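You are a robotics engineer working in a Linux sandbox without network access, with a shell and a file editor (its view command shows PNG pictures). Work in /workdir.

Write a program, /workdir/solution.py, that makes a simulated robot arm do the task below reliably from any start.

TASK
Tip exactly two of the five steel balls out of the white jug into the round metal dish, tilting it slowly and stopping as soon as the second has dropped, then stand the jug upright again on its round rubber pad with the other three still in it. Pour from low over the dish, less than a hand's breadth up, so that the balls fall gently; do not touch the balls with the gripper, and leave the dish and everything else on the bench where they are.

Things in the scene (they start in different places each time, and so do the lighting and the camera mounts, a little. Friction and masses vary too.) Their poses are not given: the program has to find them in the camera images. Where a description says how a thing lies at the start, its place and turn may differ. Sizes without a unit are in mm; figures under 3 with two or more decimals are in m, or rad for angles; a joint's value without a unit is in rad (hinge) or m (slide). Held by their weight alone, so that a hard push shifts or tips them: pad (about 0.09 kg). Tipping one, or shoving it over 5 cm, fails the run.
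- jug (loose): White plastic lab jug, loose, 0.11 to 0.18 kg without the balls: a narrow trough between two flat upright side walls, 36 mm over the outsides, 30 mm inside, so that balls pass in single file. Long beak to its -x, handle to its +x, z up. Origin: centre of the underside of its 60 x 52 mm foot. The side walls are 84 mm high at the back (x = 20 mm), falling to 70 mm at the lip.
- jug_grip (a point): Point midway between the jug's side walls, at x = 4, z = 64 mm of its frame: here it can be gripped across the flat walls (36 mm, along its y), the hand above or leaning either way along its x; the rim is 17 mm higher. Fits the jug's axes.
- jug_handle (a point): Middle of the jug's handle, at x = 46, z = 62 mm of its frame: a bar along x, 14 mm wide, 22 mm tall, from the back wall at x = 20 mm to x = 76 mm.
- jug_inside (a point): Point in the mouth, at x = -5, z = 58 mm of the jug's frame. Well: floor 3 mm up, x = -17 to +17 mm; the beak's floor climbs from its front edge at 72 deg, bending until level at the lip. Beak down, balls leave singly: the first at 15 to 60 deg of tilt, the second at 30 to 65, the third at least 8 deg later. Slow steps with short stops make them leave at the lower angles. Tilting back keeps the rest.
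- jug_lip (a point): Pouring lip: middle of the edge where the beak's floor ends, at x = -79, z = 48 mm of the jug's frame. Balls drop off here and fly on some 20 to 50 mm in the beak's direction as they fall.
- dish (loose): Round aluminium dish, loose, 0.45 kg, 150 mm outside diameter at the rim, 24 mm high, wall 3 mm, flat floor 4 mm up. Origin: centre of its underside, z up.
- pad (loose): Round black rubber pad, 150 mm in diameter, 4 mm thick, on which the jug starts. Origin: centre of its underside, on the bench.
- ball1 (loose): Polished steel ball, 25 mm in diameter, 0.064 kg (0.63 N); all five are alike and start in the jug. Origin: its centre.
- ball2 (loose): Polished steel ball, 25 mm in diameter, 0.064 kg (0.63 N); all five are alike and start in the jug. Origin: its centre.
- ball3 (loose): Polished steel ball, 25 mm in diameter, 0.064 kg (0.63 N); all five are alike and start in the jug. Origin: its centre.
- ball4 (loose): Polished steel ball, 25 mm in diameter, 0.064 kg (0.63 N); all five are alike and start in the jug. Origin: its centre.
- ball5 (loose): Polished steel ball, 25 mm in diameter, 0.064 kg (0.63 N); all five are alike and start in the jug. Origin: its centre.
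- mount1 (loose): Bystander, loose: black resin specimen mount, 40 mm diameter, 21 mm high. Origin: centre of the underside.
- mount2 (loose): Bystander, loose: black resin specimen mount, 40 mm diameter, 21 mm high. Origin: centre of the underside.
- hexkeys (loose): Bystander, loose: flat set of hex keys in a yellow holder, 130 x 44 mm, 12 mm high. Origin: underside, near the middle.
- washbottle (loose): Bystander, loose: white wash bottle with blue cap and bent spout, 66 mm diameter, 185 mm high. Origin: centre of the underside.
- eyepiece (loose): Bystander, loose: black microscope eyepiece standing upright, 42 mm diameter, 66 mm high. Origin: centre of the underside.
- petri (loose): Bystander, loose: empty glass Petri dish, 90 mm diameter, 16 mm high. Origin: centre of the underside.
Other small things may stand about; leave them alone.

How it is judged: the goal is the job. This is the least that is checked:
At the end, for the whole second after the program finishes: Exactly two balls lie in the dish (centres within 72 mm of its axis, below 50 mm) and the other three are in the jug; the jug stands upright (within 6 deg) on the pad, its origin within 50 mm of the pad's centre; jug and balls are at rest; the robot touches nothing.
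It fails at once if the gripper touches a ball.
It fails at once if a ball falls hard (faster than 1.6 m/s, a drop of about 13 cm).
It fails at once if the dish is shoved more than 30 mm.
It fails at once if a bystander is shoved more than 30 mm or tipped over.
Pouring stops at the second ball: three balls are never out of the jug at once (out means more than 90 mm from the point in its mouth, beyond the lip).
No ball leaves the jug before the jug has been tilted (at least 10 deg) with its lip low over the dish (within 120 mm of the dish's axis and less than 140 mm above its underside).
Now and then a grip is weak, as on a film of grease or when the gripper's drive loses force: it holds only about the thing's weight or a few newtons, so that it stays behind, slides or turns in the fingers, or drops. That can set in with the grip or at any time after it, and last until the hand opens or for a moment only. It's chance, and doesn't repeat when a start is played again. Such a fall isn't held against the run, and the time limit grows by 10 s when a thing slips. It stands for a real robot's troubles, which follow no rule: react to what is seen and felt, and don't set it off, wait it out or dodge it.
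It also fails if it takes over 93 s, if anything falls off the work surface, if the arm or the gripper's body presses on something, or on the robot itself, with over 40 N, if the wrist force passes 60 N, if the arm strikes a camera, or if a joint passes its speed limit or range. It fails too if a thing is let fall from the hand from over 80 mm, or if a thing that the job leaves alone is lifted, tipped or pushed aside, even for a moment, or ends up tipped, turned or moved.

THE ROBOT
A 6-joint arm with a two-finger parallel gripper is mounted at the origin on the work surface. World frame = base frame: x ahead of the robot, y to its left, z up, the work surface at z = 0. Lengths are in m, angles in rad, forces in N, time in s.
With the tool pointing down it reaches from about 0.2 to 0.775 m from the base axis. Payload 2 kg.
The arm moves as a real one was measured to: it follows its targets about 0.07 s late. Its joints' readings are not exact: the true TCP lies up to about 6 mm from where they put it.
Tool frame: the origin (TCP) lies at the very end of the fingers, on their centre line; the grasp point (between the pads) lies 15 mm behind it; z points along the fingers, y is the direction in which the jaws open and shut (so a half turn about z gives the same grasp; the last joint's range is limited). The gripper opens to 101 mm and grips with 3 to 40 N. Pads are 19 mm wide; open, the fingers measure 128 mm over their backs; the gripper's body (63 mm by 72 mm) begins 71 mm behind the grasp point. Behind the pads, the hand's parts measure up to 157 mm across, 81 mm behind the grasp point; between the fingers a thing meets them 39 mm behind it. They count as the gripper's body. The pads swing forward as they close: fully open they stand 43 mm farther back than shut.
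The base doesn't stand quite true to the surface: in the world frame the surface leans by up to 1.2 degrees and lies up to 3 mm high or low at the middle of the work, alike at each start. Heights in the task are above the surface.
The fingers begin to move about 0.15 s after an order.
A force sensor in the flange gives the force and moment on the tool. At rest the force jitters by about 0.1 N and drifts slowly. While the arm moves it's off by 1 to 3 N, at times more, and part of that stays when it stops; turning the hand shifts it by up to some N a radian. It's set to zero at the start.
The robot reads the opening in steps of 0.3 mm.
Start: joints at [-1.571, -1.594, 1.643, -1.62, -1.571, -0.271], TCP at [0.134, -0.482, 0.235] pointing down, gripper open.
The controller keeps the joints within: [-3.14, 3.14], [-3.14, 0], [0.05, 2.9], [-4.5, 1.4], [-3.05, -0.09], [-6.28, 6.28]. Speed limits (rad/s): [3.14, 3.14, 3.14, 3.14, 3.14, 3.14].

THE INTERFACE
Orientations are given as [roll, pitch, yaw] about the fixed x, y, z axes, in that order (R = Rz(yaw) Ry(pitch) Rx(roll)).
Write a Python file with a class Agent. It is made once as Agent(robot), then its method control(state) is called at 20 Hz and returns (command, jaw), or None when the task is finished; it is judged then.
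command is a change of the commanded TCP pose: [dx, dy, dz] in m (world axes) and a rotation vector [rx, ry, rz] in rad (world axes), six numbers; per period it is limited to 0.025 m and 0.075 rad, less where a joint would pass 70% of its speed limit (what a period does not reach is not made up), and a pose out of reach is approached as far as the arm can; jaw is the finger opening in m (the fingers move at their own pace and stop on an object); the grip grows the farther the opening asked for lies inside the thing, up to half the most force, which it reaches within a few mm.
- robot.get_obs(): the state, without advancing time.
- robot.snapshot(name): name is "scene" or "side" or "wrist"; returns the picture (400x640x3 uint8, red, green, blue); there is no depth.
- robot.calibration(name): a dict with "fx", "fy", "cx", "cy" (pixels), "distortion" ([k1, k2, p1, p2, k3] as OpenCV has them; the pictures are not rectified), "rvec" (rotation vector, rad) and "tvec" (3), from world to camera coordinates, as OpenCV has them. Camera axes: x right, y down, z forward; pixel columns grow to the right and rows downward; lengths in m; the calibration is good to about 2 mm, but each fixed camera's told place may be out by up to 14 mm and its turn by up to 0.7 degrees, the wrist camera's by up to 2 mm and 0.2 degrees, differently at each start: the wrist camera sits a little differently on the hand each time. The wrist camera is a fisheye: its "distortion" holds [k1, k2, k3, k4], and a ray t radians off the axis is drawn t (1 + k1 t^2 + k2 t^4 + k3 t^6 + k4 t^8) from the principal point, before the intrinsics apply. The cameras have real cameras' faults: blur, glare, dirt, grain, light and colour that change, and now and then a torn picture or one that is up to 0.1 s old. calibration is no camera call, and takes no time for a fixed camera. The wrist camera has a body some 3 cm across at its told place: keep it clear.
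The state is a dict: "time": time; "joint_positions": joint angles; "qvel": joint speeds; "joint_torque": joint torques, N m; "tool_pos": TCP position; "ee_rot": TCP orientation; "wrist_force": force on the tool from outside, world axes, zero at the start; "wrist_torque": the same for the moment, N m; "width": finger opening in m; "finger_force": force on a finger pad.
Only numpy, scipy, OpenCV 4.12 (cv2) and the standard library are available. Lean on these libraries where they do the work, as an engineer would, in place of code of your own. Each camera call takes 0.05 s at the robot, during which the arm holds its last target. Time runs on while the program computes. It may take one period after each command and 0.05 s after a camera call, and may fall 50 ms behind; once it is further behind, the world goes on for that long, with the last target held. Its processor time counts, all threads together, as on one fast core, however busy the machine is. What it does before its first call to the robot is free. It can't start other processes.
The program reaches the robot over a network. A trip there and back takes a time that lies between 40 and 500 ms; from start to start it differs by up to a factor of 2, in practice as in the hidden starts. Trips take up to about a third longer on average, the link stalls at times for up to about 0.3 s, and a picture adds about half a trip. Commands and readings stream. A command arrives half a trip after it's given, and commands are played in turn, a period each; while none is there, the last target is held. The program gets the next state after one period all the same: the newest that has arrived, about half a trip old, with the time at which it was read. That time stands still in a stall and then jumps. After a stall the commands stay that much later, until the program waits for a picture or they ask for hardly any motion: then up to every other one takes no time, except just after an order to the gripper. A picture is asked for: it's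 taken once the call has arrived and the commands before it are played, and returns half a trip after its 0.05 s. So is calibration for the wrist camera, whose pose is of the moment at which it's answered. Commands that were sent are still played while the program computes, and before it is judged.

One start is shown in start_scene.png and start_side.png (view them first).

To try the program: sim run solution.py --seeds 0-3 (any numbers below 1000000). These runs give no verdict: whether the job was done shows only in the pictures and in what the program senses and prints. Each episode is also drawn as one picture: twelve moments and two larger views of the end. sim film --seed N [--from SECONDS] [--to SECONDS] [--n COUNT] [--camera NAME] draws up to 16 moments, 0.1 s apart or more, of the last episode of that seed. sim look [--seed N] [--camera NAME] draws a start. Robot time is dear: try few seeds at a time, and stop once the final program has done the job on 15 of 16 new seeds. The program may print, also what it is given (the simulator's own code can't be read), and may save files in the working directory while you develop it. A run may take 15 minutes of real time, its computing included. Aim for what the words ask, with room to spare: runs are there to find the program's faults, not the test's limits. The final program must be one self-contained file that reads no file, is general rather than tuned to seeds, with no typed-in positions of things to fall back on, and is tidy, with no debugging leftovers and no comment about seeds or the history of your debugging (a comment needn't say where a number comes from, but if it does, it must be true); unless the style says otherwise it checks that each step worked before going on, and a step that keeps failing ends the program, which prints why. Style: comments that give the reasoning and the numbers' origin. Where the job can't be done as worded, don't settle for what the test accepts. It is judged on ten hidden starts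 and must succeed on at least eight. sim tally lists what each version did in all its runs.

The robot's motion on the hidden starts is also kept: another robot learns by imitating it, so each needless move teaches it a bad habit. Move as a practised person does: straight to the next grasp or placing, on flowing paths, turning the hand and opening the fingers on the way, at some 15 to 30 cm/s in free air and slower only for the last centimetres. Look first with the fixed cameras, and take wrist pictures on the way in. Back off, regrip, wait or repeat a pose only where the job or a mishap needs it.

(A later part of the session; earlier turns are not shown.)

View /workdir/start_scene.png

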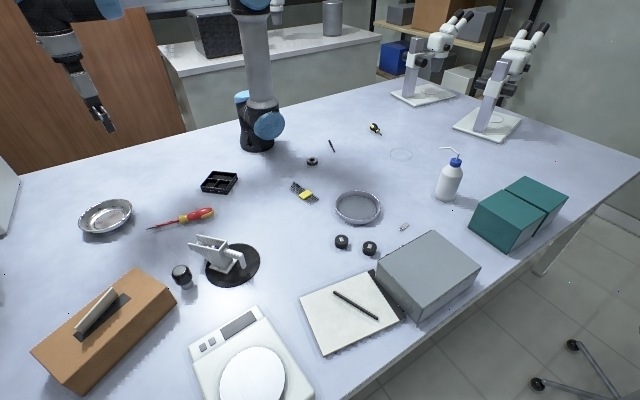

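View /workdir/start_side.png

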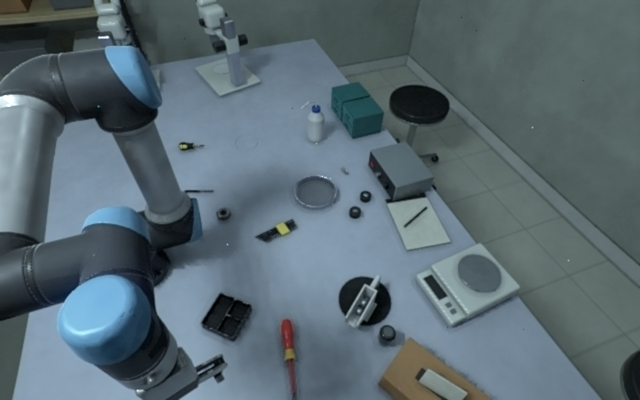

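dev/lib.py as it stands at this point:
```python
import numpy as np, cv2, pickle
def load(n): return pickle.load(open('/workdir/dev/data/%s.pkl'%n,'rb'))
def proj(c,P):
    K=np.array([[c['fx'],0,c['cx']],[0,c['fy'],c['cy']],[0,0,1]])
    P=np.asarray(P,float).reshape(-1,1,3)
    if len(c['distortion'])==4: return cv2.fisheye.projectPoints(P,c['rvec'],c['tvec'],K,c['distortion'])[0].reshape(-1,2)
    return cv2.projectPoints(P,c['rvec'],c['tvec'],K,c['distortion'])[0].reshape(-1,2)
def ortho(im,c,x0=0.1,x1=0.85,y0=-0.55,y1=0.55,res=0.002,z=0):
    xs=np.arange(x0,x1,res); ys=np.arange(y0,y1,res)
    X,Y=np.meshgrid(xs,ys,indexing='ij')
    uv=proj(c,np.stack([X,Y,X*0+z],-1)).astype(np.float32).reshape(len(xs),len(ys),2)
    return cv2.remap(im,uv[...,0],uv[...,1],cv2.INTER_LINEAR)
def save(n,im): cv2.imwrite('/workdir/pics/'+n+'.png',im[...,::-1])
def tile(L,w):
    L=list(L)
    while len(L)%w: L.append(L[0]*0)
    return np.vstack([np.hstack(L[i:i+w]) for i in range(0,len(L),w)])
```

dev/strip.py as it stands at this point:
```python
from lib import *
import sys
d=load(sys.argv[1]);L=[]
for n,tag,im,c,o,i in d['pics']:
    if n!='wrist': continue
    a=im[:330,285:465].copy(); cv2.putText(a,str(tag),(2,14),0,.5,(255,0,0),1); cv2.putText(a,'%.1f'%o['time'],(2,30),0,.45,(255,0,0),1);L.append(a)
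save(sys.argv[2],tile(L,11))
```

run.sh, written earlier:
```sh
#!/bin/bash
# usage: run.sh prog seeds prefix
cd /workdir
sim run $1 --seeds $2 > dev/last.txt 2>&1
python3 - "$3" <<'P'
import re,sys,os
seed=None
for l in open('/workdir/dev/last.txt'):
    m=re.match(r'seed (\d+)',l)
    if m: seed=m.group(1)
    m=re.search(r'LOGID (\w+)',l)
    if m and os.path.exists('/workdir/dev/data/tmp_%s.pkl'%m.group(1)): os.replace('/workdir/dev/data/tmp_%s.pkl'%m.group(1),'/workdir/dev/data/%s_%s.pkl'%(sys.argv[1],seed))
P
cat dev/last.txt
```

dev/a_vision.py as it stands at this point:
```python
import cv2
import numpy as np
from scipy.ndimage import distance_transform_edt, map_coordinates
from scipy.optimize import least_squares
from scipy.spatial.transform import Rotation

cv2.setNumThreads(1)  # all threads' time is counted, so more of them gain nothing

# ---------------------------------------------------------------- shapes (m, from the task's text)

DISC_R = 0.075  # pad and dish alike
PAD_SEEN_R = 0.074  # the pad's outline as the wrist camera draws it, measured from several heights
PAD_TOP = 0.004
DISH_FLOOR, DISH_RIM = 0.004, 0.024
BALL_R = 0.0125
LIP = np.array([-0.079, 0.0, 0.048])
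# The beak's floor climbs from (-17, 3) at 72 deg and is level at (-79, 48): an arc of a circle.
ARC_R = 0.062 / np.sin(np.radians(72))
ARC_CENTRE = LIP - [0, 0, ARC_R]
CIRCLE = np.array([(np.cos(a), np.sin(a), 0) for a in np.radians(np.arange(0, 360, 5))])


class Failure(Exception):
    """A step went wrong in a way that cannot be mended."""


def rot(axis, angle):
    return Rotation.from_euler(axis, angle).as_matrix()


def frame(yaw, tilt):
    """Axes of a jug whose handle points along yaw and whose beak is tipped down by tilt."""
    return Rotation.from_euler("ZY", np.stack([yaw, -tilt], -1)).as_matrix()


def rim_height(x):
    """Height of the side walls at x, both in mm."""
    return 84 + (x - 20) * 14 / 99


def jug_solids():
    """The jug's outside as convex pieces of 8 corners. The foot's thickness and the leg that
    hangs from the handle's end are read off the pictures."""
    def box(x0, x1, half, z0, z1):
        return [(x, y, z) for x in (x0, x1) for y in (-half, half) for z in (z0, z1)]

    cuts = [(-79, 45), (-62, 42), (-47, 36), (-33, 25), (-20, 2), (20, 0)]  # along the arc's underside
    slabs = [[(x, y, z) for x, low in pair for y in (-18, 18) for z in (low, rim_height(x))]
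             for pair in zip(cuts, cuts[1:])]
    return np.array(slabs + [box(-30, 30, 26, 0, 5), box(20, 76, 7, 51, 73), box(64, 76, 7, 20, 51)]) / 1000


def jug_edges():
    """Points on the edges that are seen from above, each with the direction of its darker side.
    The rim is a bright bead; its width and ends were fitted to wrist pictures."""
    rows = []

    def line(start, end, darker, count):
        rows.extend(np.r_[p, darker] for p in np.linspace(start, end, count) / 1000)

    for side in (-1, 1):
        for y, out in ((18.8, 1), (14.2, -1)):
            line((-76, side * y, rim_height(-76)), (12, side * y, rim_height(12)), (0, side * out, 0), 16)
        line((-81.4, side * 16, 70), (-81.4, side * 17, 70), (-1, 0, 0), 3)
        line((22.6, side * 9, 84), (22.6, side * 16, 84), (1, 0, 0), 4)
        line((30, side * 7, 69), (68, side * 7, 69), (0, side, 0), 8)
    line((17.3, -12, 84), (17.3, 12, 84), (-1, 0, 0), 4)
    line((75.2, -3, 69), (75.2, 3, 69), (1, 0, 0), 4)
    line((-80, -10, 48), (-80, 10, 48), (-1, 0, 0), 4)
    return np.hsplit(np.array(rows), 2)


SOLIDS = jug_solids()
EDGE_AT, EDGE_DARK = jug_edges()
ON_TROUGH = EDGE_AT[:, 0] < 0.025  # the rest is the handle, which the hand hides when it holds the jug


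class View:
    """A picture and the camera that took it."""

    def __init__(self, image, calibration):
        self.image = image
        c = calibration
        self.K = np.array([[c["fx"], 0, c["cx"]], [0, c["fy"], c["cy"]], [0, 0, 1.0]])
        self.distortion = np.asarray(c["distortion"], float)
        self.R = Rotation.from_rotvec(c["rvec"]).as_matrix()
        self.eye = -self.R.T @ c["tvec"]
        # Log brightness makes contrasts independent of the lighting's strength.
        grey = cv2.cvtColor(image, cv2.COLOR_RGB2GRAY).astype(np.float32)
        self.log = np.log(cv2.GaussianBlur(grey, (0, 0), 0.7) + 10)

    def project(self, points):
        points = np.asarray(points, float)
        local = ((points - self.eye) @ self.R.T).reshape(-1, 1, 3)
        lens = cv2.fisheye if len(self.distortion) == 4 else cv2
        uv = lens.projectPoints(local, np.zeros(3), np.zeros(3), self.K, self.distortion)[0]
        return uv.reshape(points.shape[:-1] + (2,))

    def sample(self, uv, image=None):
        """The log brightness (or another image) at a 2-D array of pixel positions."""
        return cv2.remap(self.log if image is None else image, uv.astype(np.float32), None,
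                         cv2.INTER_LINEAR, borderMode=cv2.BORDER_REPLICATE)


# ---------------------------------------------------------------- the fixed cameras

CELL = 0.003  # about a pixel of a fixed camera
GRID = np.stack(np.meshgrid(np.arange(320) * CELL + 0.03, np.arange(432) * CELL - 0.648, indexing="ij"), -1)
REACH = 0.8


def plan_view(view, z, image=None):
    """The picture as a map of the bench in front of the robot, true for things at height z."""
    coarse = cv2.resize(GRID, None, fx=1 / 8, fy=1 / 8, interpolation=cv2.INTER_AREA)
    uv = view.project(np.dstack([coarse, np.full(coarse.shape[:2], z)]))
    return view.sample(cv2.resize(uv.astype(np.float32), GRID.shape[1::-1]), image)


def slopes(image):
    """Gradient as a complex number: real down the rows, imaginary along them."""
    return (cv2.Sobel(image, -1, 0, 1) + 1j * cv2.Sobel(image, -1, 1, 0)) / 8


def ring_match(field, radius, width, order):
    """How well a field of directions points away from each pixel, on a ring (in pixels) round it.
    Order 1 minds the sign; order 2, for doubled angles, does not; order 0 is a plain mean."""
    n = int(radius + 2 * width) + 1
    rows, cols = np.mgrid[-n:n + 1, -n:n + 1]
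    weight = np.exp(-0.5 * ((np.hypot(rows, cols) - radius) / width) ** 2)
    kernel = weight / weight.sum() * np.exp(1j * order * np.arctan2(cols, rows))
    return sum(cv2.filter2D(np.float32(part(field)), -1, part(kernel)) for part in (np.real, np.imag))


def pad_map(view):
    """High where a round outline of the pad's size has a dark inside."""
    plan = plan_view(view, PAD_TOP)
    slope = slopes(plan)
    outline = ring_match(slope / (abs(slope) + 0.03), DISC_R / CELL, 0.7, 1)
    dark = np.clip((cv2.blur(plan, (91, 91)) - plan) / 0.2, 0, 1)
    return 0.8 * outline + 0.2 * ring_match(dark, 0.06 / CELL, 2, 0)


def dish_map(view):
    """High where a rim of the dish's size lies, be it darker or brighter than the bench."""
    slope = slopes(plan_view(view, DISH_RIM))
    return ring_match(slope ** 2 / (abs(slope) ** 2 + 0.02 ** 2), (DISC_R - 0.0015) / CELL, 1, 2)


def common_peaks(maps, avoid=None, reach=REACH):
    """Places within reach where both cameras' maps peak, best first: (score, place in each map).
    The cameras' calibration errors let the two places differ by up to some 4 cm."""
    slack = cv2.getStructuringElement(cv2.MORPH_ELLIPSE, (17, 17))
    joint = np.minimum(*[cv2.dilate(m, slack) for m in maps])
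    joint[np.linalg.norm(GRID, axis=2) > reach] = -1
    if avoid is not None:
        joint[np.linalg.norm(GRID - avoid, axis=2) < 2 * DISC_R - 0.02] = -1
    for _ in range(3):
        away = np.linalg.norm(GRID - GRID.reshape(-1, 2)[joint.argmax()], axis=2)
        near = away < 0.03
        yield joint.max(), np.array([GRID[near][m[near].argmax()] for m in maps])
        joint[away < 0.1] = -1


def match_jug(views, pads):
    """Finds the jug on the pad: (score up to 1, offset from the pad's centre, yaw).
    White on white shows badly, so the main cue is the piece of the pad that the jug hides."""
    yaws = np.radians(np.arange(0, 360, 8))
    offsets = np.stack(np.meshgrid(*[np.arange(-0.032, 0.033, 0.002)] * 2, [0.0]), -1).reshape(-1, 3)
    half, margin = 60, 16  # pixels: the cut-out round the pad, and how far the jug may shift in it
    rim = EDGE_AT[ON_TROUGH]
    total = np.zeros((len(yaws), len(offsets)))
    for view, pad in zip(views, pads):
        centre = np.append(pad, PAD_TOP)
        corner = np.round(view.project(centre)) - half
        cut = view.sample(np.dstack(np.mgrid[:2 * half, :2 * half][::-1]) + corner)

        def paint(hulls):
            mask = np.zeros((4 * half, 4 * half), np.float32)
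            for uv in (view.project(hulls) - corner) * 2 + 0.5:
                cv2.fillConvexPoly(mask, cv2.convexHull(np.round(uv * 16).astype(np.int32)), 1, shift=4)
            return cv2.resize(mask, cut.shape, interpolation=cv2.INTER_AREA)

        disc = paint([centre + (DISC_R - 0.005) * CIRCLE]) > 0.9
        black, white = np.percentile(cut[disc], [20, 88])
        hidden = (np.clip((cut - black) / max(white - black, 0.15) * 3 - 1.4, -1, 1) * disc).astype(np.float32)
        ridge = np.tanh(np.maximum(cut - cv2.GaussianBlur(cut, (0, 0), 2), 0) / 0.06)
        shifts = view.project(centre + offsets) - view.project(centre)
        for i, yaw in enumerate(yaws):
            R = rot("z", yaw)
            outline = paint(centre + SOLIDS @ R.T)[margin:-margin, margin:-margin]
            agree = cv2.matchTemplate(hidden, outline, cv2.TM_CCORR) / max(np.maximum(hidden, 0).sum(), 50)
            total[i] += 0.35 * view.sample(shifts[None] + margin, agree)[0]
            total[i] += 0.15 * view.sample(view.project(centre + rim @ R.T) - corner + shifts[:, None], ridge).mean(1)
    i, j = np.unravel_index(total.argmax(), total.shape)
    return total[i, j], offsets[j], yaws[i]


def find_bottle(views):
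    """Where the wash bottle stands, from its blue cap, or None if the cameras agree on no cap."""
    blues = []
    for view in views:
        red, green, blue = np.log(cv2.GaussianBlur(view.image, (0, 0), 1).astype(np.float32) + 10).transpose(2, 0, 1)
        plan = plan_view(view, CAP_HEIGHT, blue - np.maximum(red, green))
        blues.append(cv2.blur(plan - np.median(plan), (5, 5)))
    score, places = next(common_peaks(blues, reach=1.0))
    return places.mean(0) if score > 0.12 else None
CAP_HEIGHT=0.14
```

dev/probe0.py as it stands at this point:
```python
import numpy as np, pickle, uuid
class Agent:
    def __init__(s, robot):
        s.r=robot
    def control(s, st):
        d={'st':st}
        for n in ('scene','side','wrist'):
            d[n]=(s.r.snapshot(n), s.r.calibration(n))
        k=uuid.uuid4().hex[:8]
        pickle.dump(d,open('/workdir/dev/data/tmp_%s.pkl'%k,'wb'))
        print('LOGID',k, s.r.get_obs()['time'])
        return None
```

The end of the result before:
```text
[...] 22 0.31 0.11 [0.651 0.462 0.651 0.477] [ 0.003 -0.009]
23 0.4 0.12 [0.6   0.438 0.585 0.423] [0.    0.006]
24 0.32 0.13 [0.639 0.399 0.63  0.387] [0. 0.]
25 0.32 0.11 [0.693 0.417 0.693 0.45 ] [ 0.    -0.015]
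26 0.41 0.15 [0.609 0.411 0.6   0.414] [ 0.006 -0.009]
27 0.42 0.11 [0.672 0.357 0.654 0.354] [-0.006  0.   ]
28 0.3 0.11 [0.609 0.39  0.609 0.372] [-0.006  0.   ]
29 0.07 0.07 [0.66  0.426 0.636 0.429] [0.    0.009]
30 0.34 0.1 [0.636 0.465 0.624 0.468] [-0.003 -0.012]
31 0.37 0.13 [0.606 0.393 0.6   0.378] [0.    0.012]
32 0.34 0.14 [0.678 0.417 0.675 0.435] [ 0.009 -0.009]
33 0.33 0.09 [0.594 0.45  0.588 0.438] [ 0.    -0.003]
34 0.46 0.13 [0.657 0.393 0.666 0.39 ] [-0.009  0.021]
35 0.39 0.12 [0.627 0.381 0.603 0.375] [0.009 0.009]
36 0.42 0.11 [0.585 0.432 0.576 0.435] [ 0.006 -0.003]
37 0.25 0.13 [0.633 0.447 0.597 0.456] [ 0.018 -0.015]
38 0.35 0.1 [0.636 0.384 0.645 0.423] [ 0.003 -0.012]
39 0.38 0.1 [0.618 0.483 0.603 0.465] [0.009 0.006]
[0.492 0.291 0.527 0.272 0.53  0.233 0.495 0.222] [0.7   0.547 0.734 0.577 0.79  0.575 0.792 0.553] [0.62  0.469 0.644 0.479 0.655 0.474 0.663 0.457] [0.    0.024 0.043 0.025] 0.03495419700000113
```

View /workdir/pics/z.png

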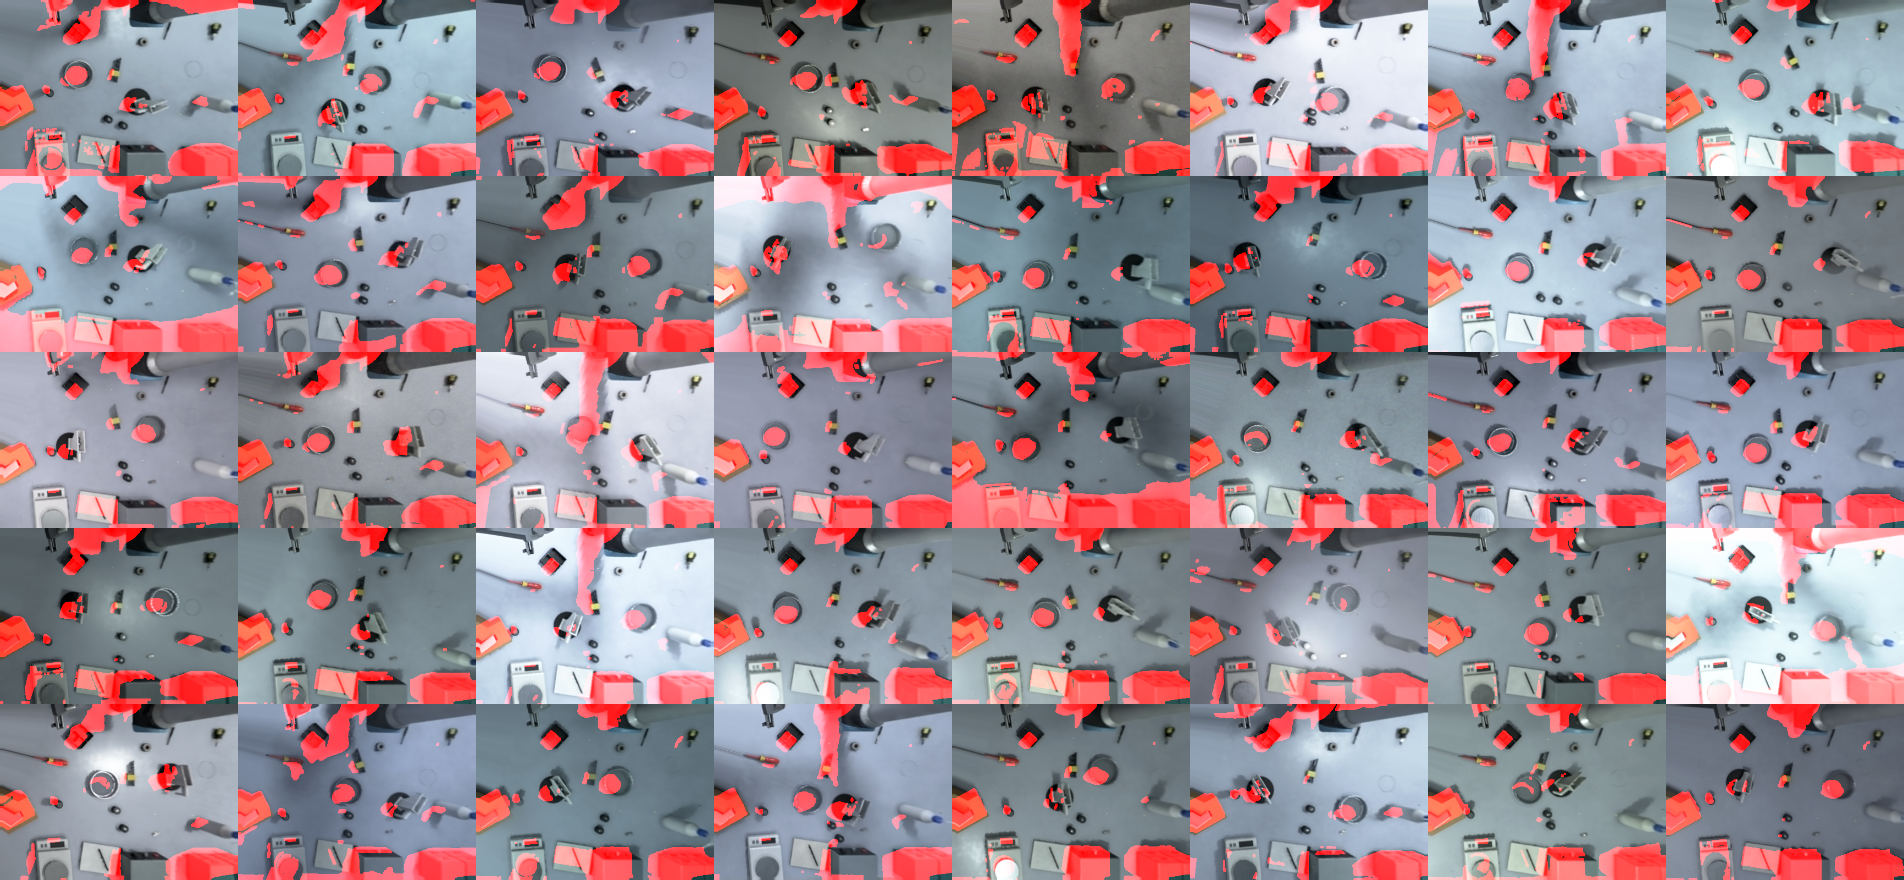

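```bash
cd /workdir/dev; python3 - <<'E'
s=open('a_vision.py').read()
a=s.index('def dish_map');b=s.index('def common_peaks')
s=s[:a]+'''def dish_map(view):
    """High where a rim of the dish's size lies, be it darker or brighter than the bench, and
    its inside is not black."""
    plan = plan_view(view, DISH_RIM)
    slope = slopes(plan)
    rim = ring_match(slope ** 2 / (abs(slope) ** 2 + 0.02 ** 2), (DISC_R - 0.0015) / CELL, 1, 2)
    black = np.clip((cv2.blur(plan, (91, 91)) - plan - 0.35) / 0.3, 0, 1)
    return rim - 0.2 * ring_match(black, 0.025 / CELL, 4, 0)


def cap_map(view):
    """High where something is bluer than the bench at the height of the wash bottle's cap."""
    red, green, blue = cv2.split(np.log(cv2.GaussianBlur(view.image, (0, 0), 1).astype(np.float32) + 10))
    plan = plan_view(view, 0.14, blue - np.maximum(red, green))
    return cv2.blur(plan - np.median(plan), (5, 5))


'''+s[b:s.index('def find_bottle')]+'''def survey(views):
    """Rough places of everything, or None if the jug or the dish is not clearly seen."""
    for _, pads in common_peaks([pad_map(v) for v in views]):
        score, offset, yaw = match_jug(views, pads)
        if score > 0.62:  # jugs score 0.7 to 0.9, other round or dark things below 0.55
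            break
    else:
        return None
    pad = np.append(pads.mean(0), PAD_TOP)
    score, dishes = next(common_peaks([dish_map(v) for v in views], avoid=pad[:2]))
    if score < 0.5:
        return None
    # In haze the cap may stand out no more than other things; keeping off those too costs little.
    caps = list(common_peaks([cap_map(v) for v in views], reach=1.0))
    bottles = np.array([places.mean(0) for score, places in caps if score >= min(0.6 * caps[0][0], caps[0][0])])
    return pad, pad + offset, yaw, np.append(dishes.mean(0), 0), bottles


# ---------------------------------------------------------------- the wrist camera

def edge_search(view, points, darker, radius, cell, gap, signed=True):
    """Slides model edges over a level grid: (best mean contrast across them, up to 1; that shift)."""
    shifts = np.stack(np.meshgrid(*[np.arange(-radius, radius + 1e-6, cell)] * 2, [0.0]), -1).reshape(-1, 3)
    uv = view.project(points)
    per_metre = np.stack([(view.project(points + d) - view.project(points - d)) / 0.02 for d in np.eye(3) * 0.01])
    moved = uv + np.tensordot(shifts, per_metre, 1)
    across = view.project(points + gap * darker) - uv
    contrast = np.tanh((view.sample(moved - across) - view.sample(moved + across)) / 0.15)
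    score = (contrast if signed else abs(contrast)).mean(1)
    return score.max(), shifts[score.argmax()]


def edge_fit(view, model, start, spread, reaches):
    """Fits the parameters of model(x) -> (edge points, their darker sides) to the nearest edges,
    sought within ever smaller reaches (pixels). spread says how far each may plausibly move.
    Returns the parameters and the share of the points that lie on an edge."""
    x = start = np.asarray(start, float)
    for reach in reaches:
        points, darker = model(x)
        uv = view.project(points)
        normal = view.project(points + 0.001 * darker) - uv
        normal /= np.linalg.norm(normal, axis=1, keepdims=True)
        steps = np.arange(-reach - 1, reach + 1.01, 0.25)
        profile = view.sample(uv[:, None] + steps[:, None] * normal[:, None])
        before, after, steps = profile[:, :-8], profile[:, 8:], steps[4:-4]
        best = ((np.exp(before) - np.exp(after)) * (1 - 0.5 * (steps / reach) ** 2)).argmax(1)
        weight = np.clip((before - after)[np.arange(len(uv)), best] / 0.06, 0, 1)
        found = uv + steps[best, None] * normal

        def misfit(x):
            return ((view.project(model(x)[0]) - found) * normal).sum(1)

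        x = least_squares(lambda x: np.r_[weight * misfit(x), 0.3 * (x - start) / spread], x,
                          x_scale=spread, loss="cauchy", f_scale=reach / 4, max_nfev=6).x
    return x, np.mean((weight > 0.4) & (abs(misfit(x)) < 1.5))


def locate_pad(view, guess):
    """The centre of the pad's top (its size gives the height), or None."""
    _, shift = edge_search(view, guess + PAD_SEEN_R * CIRCLE, -CIRCLE, 0.04, 0.002, 0.003)
    pad, share = edge_fit(view, lambda x: (x + PAD_SEEN_R * CIRCLE, -CIRCLE), guess + shift, [0.01] * 3, (8, 4, 2.5))
    return pad if share > 0.5 else None


def locate_jug(view, guess, yaw, radius=0.021, turn=18):
    """Origin and yaw of the standing jug, sought within radius and turn (deg) of a guess, or None."""
    def model(x):
        R = rot("z", x[3])
        return x[:3] + EDGE_AT @ R.T, EDGE_DARK @ R.T

    tries = [(*edge_search(view, *model(np.append(guess, a)), radius, 0.0015, 0.002), a)
             for a in yaw + np.radians(np.arange(-turn, turn + 1, 3))]
    _, shift, yaw = max(tries, key=lambda t: t[0])
    x, share = edge_fit(view, model, np.append(guess + shift, yaw), [0.01, 0.01, 0.005, 0.1], (4, 2.5))
    return x if share > 0.65 else None


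def held_axes(hold):
    """Axes and origin of the jug in the hand's frame. A hold is the grasp point in the jug's frame,
    the jug's tilt relative to the hand, and a small yaw."""
    R = frame(hold[4], hold[3])
    return R, -R @ hold[:3]


def locate_held(view, hold):
    """Refines a hold from a view given in the hand's frame: (hold, share of edges found)."""
    def model(x):
        R, origin = held_axes(x)
        return origin + EDGE_AT[ON_TROUGH] @ R.T, EDGE_DARK[ON_TROUGH] @ R.T

    return edge_fit(view, model, hold, [0.005, 0.003, 0.005, 0.1, 0.02], (6, 2.5))
'''
open('a_vision.py','w').write(s)
E
cat > t8.py <<'E'
from lib import *
from a_vision import *
import time
np.set_printoptions(precision=4,suppress=True,linewidth=200)
M=[]
for s in range(40):
    d=load('start_%d'%s);V=[View(*d[n]) for n in ('scene','side')];t=time.process_time()
    r=survey(V);t=time.process_time()-t
    M.append([x[0] for x in common_peaks([dish_map(v) for v in V],r[0][:2])][:2]+[t])
    if len(r[4])>1: print(s,r[4].ravel())
M=np.array(M);print(M.min(0),M.max(0))
d=load('start_0');st=d['st'];c=d['wrist'][1]
Rt=Rotation.from_euler('xyz',st['ee_rot']).as_matrix();H=Rt@np.diag([-1,1,-1.]);g=st['tool_pos']-.015*Rt[:,2]
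Rc=Rotation.from_rotvec(c['rvec']).as_matrix()
cal=dict(c,rvec=Rotation.from_matrix(Rc@H).as_rotvec(),tvec=Rc@g+c['tvec'])
pickle.dump(cal,open('data/handcal.pkl','wb'))
for n in ('pourB_5','pourB_6'):
  for p in load(n)['pics'][3::4]:
    if p[0]!='wrist':continue
    t=time.process_time()
    h,sh=locate_held(View(p[2],cal),np.array([.004,0,.064,.35,0]));print(p[1],h,round(sh,2),round(time.process_time()-t,3))
E
python3 t8.py
```

```text
29 [ 0.648   0.4275  0.1815 -0.0255  0.1755  0.042 ]
[0.6223 0.2188 0.282 ] [0.821  0.3879 0.4647]
grip [ 0.0038 -0.0013  0.0633  0.345   0.0029] 0.97 0.01
13 [ 0.0041 -0.0016  0.0639  0.35    0.0058] 0.95 0.006
20 [ 0.004  -0.0015  0.0639  0.349   0.0054] 0.94 0.006
27 [ 0.004  -0.0015  0.0638  0.3484  0.0057] 0.94 0.006
34 [ 0.0036 -0.0014  0.0633  0.3412  0.0052] 0.92 0.006
41 [ 0.0035 -0.0014  0.0631  0.3402  0.0046] 0.91 0.005
48 [ 0.0035 -0.0015  0.0633  0.3388  0.004 ] 0.92 0.005
55 [ 0.0035 -0.0014  0.0635  0.3313  0.0043] 0.91 0.005
62 [ 0.0034 -0.0016  0.0637  0.3263  0.0076] 0.91 0.006
69 [ 0.0035 -0.0015  0.0636  0.331   0.0067] 0.87 0.006
grip [ 0.0036 -0.0014  0.0634  0.3272  0.0056] 0.97 0.007
13 [ 0.0042 -0.0014  0.0645  0.3348  0.005 ] 0.95 0.005
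20 [ 0.0036 -0.0017  0.0641  0.3231  0.0078] 0.9 0.005
27 [ 0.0046 -0.0017  0.0656  0.3358  0.0046] 0.9 0.006
34 [ 0.0047 -0.0017  0.0662  0.3343  0.0055] 0.86 0.006
41 [ 0.0044 -0.0017  0.0653  0.3339  0.0042] 0.73 0.006
48 [ 0.0033 -0.0017  0.0645  0.3046  0.0084] 0.76 0.006
55 [ 0.0036 -0.0015  0.0634  0.3146  0.0035] 0.71 0.005
62 [ 0.0034 -0.0015  0.0639  0.3051  0.0015] 0.72 0.006
69 [ 0.0034 -0.0016  0.0634  0.3187  0.0068] 0.86 0.006
```

```bash
cd /workdir/dev; cat > c_motion.py <<'E'


# ---------------------------------------------------------------- poses and paths
#
# A pose is [x, y, z, yaw, pitch] of the grasp point. The hand's frame is frame(yaw, pitch): like
# the jug's, with z up the wrist and the camera on its -x side, where it looks into the beak.

DT = 0.05
TOOL_IN_HAND = np.diag([-1.0, 1.0, -1.0])
TCP_AHEAD = 0.015
SPEED = 0.28  # m/s at most, with an empty hand
CARRY_SPEED = 0.2
# Grasping 10 mm ahead of the given grip point puts the fingers over the centre of gravity of jug
# and balls: should the grip weaken, the jug hangs upright instead of swinging its beak down.
GRASP = np.array([-0.006, 0.0, 0.062])
CARRY_HEIGHT = 0.04  # of the foot: clears the dish (24 mm) and the mounts (21 mm), yet is a short fall
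LIP_HEIGHT = 0.048  # clears the balls that lie in the dish (29 mm); they land at about 1 m/s
LIP_SHORT = 0.03  # the lip stays this far short of the dish's centre, as the balls fly on 20 to 50 mm
MAX_TILT = np.radians(68)  # the second ball is out by 65 deg
HOVER = 0.08  # back along the fingers; the wrist camera sees the whole jug and pad from here
OPEN, SHUT = 0.066, 0.02  # 15 mm of room on each side of the jug; far enough inside it for the full grip


def wrap(angle):
    return (angle + np.pi) % (2 * np.pi) - np.pi


def along_hand(pose, distance):
    """The pose moved back along the fingers."""
    return pose + np.r_[frame(*pose[3:])[:, 2] * distance, 0, 0]


def holding(origin, yaw, tilt, hold):
    """The hand's pose that puts a jug, held by hold, at origin, yaw and tilt."""
    return np.r_[origin + frame(yaw, tilt) @ hold[:3], yaw, tilt - hold[3]]


def pouring(dish, yaw, tilt, hold):
    """The hand's pose for a tilt: the lip stays over one spot of the dish, as low as it may."""
    R = frame(yaw, tilt)
    foot_front = np.array([-0.03, 0, 0])
    height = max(LIP_HEIGHT, CARRY_HEIGHT + (R @ (LIP - foot_front))[2])
    return holding(dish + rot("z", yaw) @ [LIP_SHORT, 0, height] - R @ LIP, yaw, tilt, hold)


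def arm_angles(pose):
    """Base and elbow angle. The start's joints and TCP fit a UR5e (published link lengths) whose
    wrist axes cross 318 mm behind the grasp point."""
    up = frame(*pose[3:])[:, 2]
    wrist = pose[:3] + 0.318 * up
    base = np.arctan2(wrist[1], wrist[0]) - np.arcsin(min(0.1333 / np.hypot(*wrist[:2]), 1))
    side = np.array([-np.sin(base), np.cos(base), 0])
    out = np.cross(side, up)
    span = wrist - 0.0997 * out / np.linalg.norm(out) - 0.1333 * side - [0, 0, 0.1625]
    return base, np.arccos(np.clip((span @ span - 0.425 ** 2 - 0.3922 ** 2) / (2 * 0.425 * 0.3922), -1, 1))


# Balls (x, y, z, radius in the hand's frame) that cover the open fingers, body, wrist and camera.
HAND_BALLS = np.array([(0, s * 0.04, 0.01, 0.02) for s in (-1, 1)] + [(0, s * 0.05, 0.06, 0.028) for s in (-1, 1)]
                      + [(0, 0, z, 0.045) for z in (0.1, 0.14, 0.18, 0.22)] + [(-0.087, -0.019, 0.159, 0.03)])


def awkwardness(pose, bottles):
    """Zero for a pose with the elbow well within its range and the hand 2 cm clear of the wash
    bottle; otherwise of the order of 1 per 0.1 rad or 5 mm that are lacking."""
    elbow = arm_angles(pose)[1]
    centres = pose[:3] + HAND_BALLS[:, :3] @ frame(*pose[3:]).T
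    apart = np.linalg.norm(centres[:, None, :2] - bottles, axis=2).min(1)
    body = np.hypot(np.maximum(apart - 0.033, 0), np.maximum(centres[:, 2] - 0.15, 0))
    spout = np.hypot(np.maximum(apart - 0.06, 0), np.maximum(abs(centres[:, 2] - 0.17) - 0.015, 0))  # any side
    room = (np.minimum(body, spout) - HAND_BALLS[:, 3]).min()
    return max(0.4 - elbow, elbow - 2.45, 0) / 0.1 + max(0.02 - room, 0) / 0.005


def choose_lean(jug, yaw, bottles):
    """Leaning back over the handle saves the wrist that much of the tilt and lets the camera look
    straight into the jug; less is taken where the bottle or the reach demands it."""
    def cost(lean):
        pose = holding(jug, yaw, 0, np.r_[GRASP, lean])
        return awkwardness(pose, bottles) + awkwardness(along_hand(pose, HOVER), bottles) - 3 * lean

    return min(np.radians([20, 15, 10, 5]), key=cost)


def choose_pouring_yaw(dish, pad, yaw, hold, bottles):
    """The least turn that keeps the jug on the pad's side of the dish. That is the ground it has come
    over; beyond the dish and towards the end of the arm's reach, taller things stand."""
    def cost(a):
        handle_end = dish + rot("z", a) @ [0.19, 0, 0]
        poses = [pouring(dish, a, t, hold) for t in np.linspace(0, MAX_TILT, 4)]
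        return (abs(a - yaw) + max(np.hypot(*handle_end[:2]) - 0.72, 0) / 0.01
                + max(awkwardness(p, bottles) for p in poses))

    to_pad = np.arctan2(*(pad - dish)[1::-1])
    turns = wrap(to_pad - yaw) + np.radians(np.arange(-50, 51, 5))
    return min(yaw + turns, key=cost)


def choose_placing_yaw(pad, yaw, hold, bottles):
    """The jug goes back turned as it is, unless the hand would then come near the bottle."""
    def cost(a):
        pose = holding(pad, a, 0, hold)
        return abs(a - yaw) + awkwardness(pose, bottles) + awkwardness(along_hand(pose, HOVER), bottles)

    return min(yaw + np.radians(np.arange(-90, 91, 10)), key=cost)


def ease(seconds):
    """Progress from 0 to 1, a value per period, with smooth ramps of up to 0.6 s at both ends."""
    count = max(int(np.ceil(seconds / DT)), 1)
    t = (np.arange(count) + 0.5) / count * seconds
    speed = np.sin(np.pi / 2 * np.minimum(np.minimum(t, seconds - t) / min(0.6, seconds / 2), 1)) ** 2
    return np.cumsum(speed) / speed.sum()


def duration(start, end, speed):
    """Time for an eased move. The last joint makes the hand's turn and undoes the base's, and is
    kept to 1.5 rad/s on average, well below the controller's 2.2."""
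    turn = end[3] - start[3]
    wrist_turn = turn - (arm_angles(end)[0] - arm_angles(start)[0])
    cruise = max(np.linalg.norm(end[:3] - start[:3]) / speed, abs(turn) / 1.2, abs(wrist_turn) / 1.5,
                 abs(end[4] - start[4]) / 0.7)
    return cruise + 0.6 if cruise > 0.6 else max(2 * np.sqrt(0.6 * cruise), 0.2)


def blend(start, *legs):
    """Poses, one per period, along legs (change of pose, begin, seconds). Legs that overlap in time
    add up, which rounds the corners between them."""
    legs = [(change, round(begin / DT), ease(seconds)) for change, begin, seconds in legs]
    count = max(first + len(progress) for _, first, progress in legs)
    return start + sum(np.outer(np.r_[np.zeros(first), progress, np.ones(count - first - len(progress))], change)
                       for change, first, progress in legs)
E
cat > exp_agent.py <<'E'

class Agent:
    def __init__(s, robot):
        s.robot=robot; s.gen=s.run(); s.log={'st':[],'pics':[]}; s.jaw=0.101
    def control(s, st):
        s.st=st; s.log['st'].append(st)
        try: return next(s.gen)
        except StopIteration:
            import pickle,uuid
            k=uuid.uuid4().hex[:8]; pickle.dump(s.log,open('/workdir/dev/data/tmp_%s.pkl'%k,'wb')); print('LOGID',k)
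    def step(s,pose):
        R=frame(*pose[3:])@TOOL_IN_HAND;p=pose[:3]+TCP_AHEAD*R[:,2]
        c=np.r_[p-s.p,Rotation.from_matrix(R@s.R.T).as_rotvec()]; s.p,s.R,s.pose=p,R,pose
        return c,s.jaw
    def hold(s,T):
        for _ in range(round(T/DT)): yield np.zeros(6),s.jaw
    def follow(s,P):
        for p in P: yield s.step(p)
    def go(s,p,v): yield from s.follow(blend(s.pose,(p-s.pose,0,duration(s.pose,p,v))))
    def pic(s,n,tag,cal=True):
        im=s.robot.snapshot(n); c=s.robot.calibration(n) if cal else None
        s.log['pics'].append((n,tag,im,c,s.robot.get_obs(),len(s.log['st'])))
        return View(im,c) if cal else None
    def run(s):
        s.p=s.st['tool_pos'].copy(); s.R=Rotation.from_euler('xyz',s.st['ee_rot']).as_matrix()
        H=s.R@TOOL_IN_HAND; s.pose=np.r_[s.p-TCP_AHEAD*s.R[:,2],np.arctan2(H[1,0],H[0,0]),0]
        pad,jug,yaw,dish,bottles=survey([s.pic(n,'start') for n in ('scene','side')])
        yaw=s.pose[3]+wrap(yaw-s.pose[3])
        hold=np.r_[GRASP,choose_lean(jug,yaw,bottles),0]
        s.jaw=OPEN
        yield from s.go(along_hand(holding(jug,yaw,0,hold),HOVER),SPEED)
        yield from s.hold(.15)
        v=s.pic('wrist','hover')
        p2=locate_pad(v,pad); x=locate_jug(v,jug+p2-pad,yaw); print(p2-pad,x,hold)
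        pad=p2;jug=np.r_[x[:2],pad[2]];yaw=x[3];dish[2]=pad[2]-PAD_TOP
        yield from s.go(holding(jug,yaw,0,hold),.15)
        s.jaw=SHUT
        yield from s.hold(.6)
        yield from s.go(s.pose+[0,0,.036,0,0],.1)
        s.pic('wrist','lift',False)
        yaw=choose_pouring_yaw(dish,pad,yaw,hold,bottles);print('turn',np.degrees(yaw-x[3]))
        s.log['info']=dict(dish=dish,pad=pad,yaw=yaw,hold=hold)
        yield from s.go(pouring(dish,yaw,0,hold),CARRY_SPEED)
        yield from s.hold(.1)
        s.pic('wrist',0)
        t=np.radians(12)
        yield from s.follow([pouring(dish,yaw,t*u,hold) for u in ease(.8)])
        while t<np.radians(56):
            yield from s.follow([pouring(dish,yaw,t+STEP*u,hold) for u in ease(TS)]);t+=STEP
            yield from s.hold(TH)
            s.pic('wrist',round(np.degrees(t)),False)
        yield from s.follow([pouring(dish,yaw,t*(1-u),hold) for u in ease(1.6)])
        yield from s.hold(.2)
        s.pic('wrist','back')
E
(cat a_vision.py c_motion.py; echo "STEP,TS,TH=np.radians(2),.2,.25"; cat exp_agent.py) > probe4.py; ./run.sh dev/probe4.py 0-3 stepA | grep -v drawn
cat > strip.py <<'E'
from lib import *
import sys
rows=[]
for name in sys.argv[1:]:
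  d=load(name);L=[]
  for n,tag,im,c,o,i in d['pics']:
    if n!='wrist' or (isinstance(tag,int) and 0<tag<22) or tag in('hover','lift'): continue
    a=im[:330,315:415].astype(float);a=(a/np.percentile(a,99)*240).clip(0,255).astype(np.uint8).copy(); cv2.putText(a,str(tag),(2,14),0,.5,(255,0,0),1); cv2.putText(a,'%.1f'%o['time'],(2,30),0,.45,(255,0,0),1);L.append(a)
  rows.append(tile(L,20))
save('z',np.vstack(rows))
E
python3 strip.py stepA_{0,1,2,3}
```

View /workdir/pics/z.png

```text
seed 0: stopped at 4.54 s: the program stopped with an error, or used up its computing time (4.54 s, 0.37 s of it while the program computed)
  peaks (forces smoothed over 0.04 s; joint_speed as a share of its limit): {'wrist_N': 0.8, 'joint_speed': 0.56}
  printed:
    Traceback (most recent call last):
      File "/workdir/dev/probe4.py", line 439, in control
        try: return next(s.gen)
                    ~~~~^^^^^^^
      File "/workdir/dev/probe4.py", line 467, in run
        pad=p2;jug=np.r_[x[:2],pad[2]];yaw=x[3];dish[2]=pad[2]-PAD_TOP
                         ~^^^^
    TypeError: 'NoneType' object is not subscriptable
    [ 0.00949049 -0.00602073 -0.00379933] None [-0.006       0.          0.062       0.34906585  0.        ]
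seed 1: ran (24.97 s, 0.38 s of it while the program computed)
  peaks (forces smoothed over 0.04 s; joint_speed as a share of its limit): {'wrist_N': 5.05, 'joint_speed': 0.46}
  printed:
    [-0.00390301  0.00582601 -0.00078805] [ 0.64453356 -0.13038301  0.00432578  0.23070193] [-0.006       0.          0.062       0.34906585  0.        ]
    turn -47.4409731531348
    LOGID 59497de2
seed 2: ran (26.36 s, 0.36 s of it while the program computed)
  peaks (forces smoothed over 0.04 s; joint_speed as a share of its limit): {'wrist_N': 4.94, 'joint_speed': 0.57}
  printed:
    [-0.00685305 -0.01083486 -0.004648  ] [ 5.42686906e-01  1.51011804e-01  1.89989786e-04 -8.64862015e-01] [-0.006       0.          0.062       0.34906585  0.        ]
    turn 68.84796773272816
    LOGID 4d6629f2
seed 3: ran (25.87 s, 0.38 s of it while the program computed)
  peaks (forces smoothed over 0.04 s; joint_speed as a share of its limit): {'wrist_N': 2.82, 'joint_speed': 0.45}
  printed:
    [-0.008948    0.01095115 -0.003638  ] [0.54104735 0.16433292 0.00140167 0.37321869] [-0.006       0.          0.062       0.34906585  0.        ]
    turn 6.009170204202757
    LOGID f0bb9c32
4 run
Traceback (most recent call last):
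  File "/workdir/dev/strip.py", line 5, in <module>
    d=load(name);L=[]
  File "/workdir/dev/lib.py", line 2, in load
    def load(n): return pickle.load(open('/workdir/dev/data/%s.pkl'%n,'rb'))
                                    ~~~~^^^^^^^^^^^^^^^^^^^^^^^^^^^^^^^^^^^
FileNotFoundError: [Errno 2] No such file or directory: '/workdir/dev/data/stepA_0.pkl'
```

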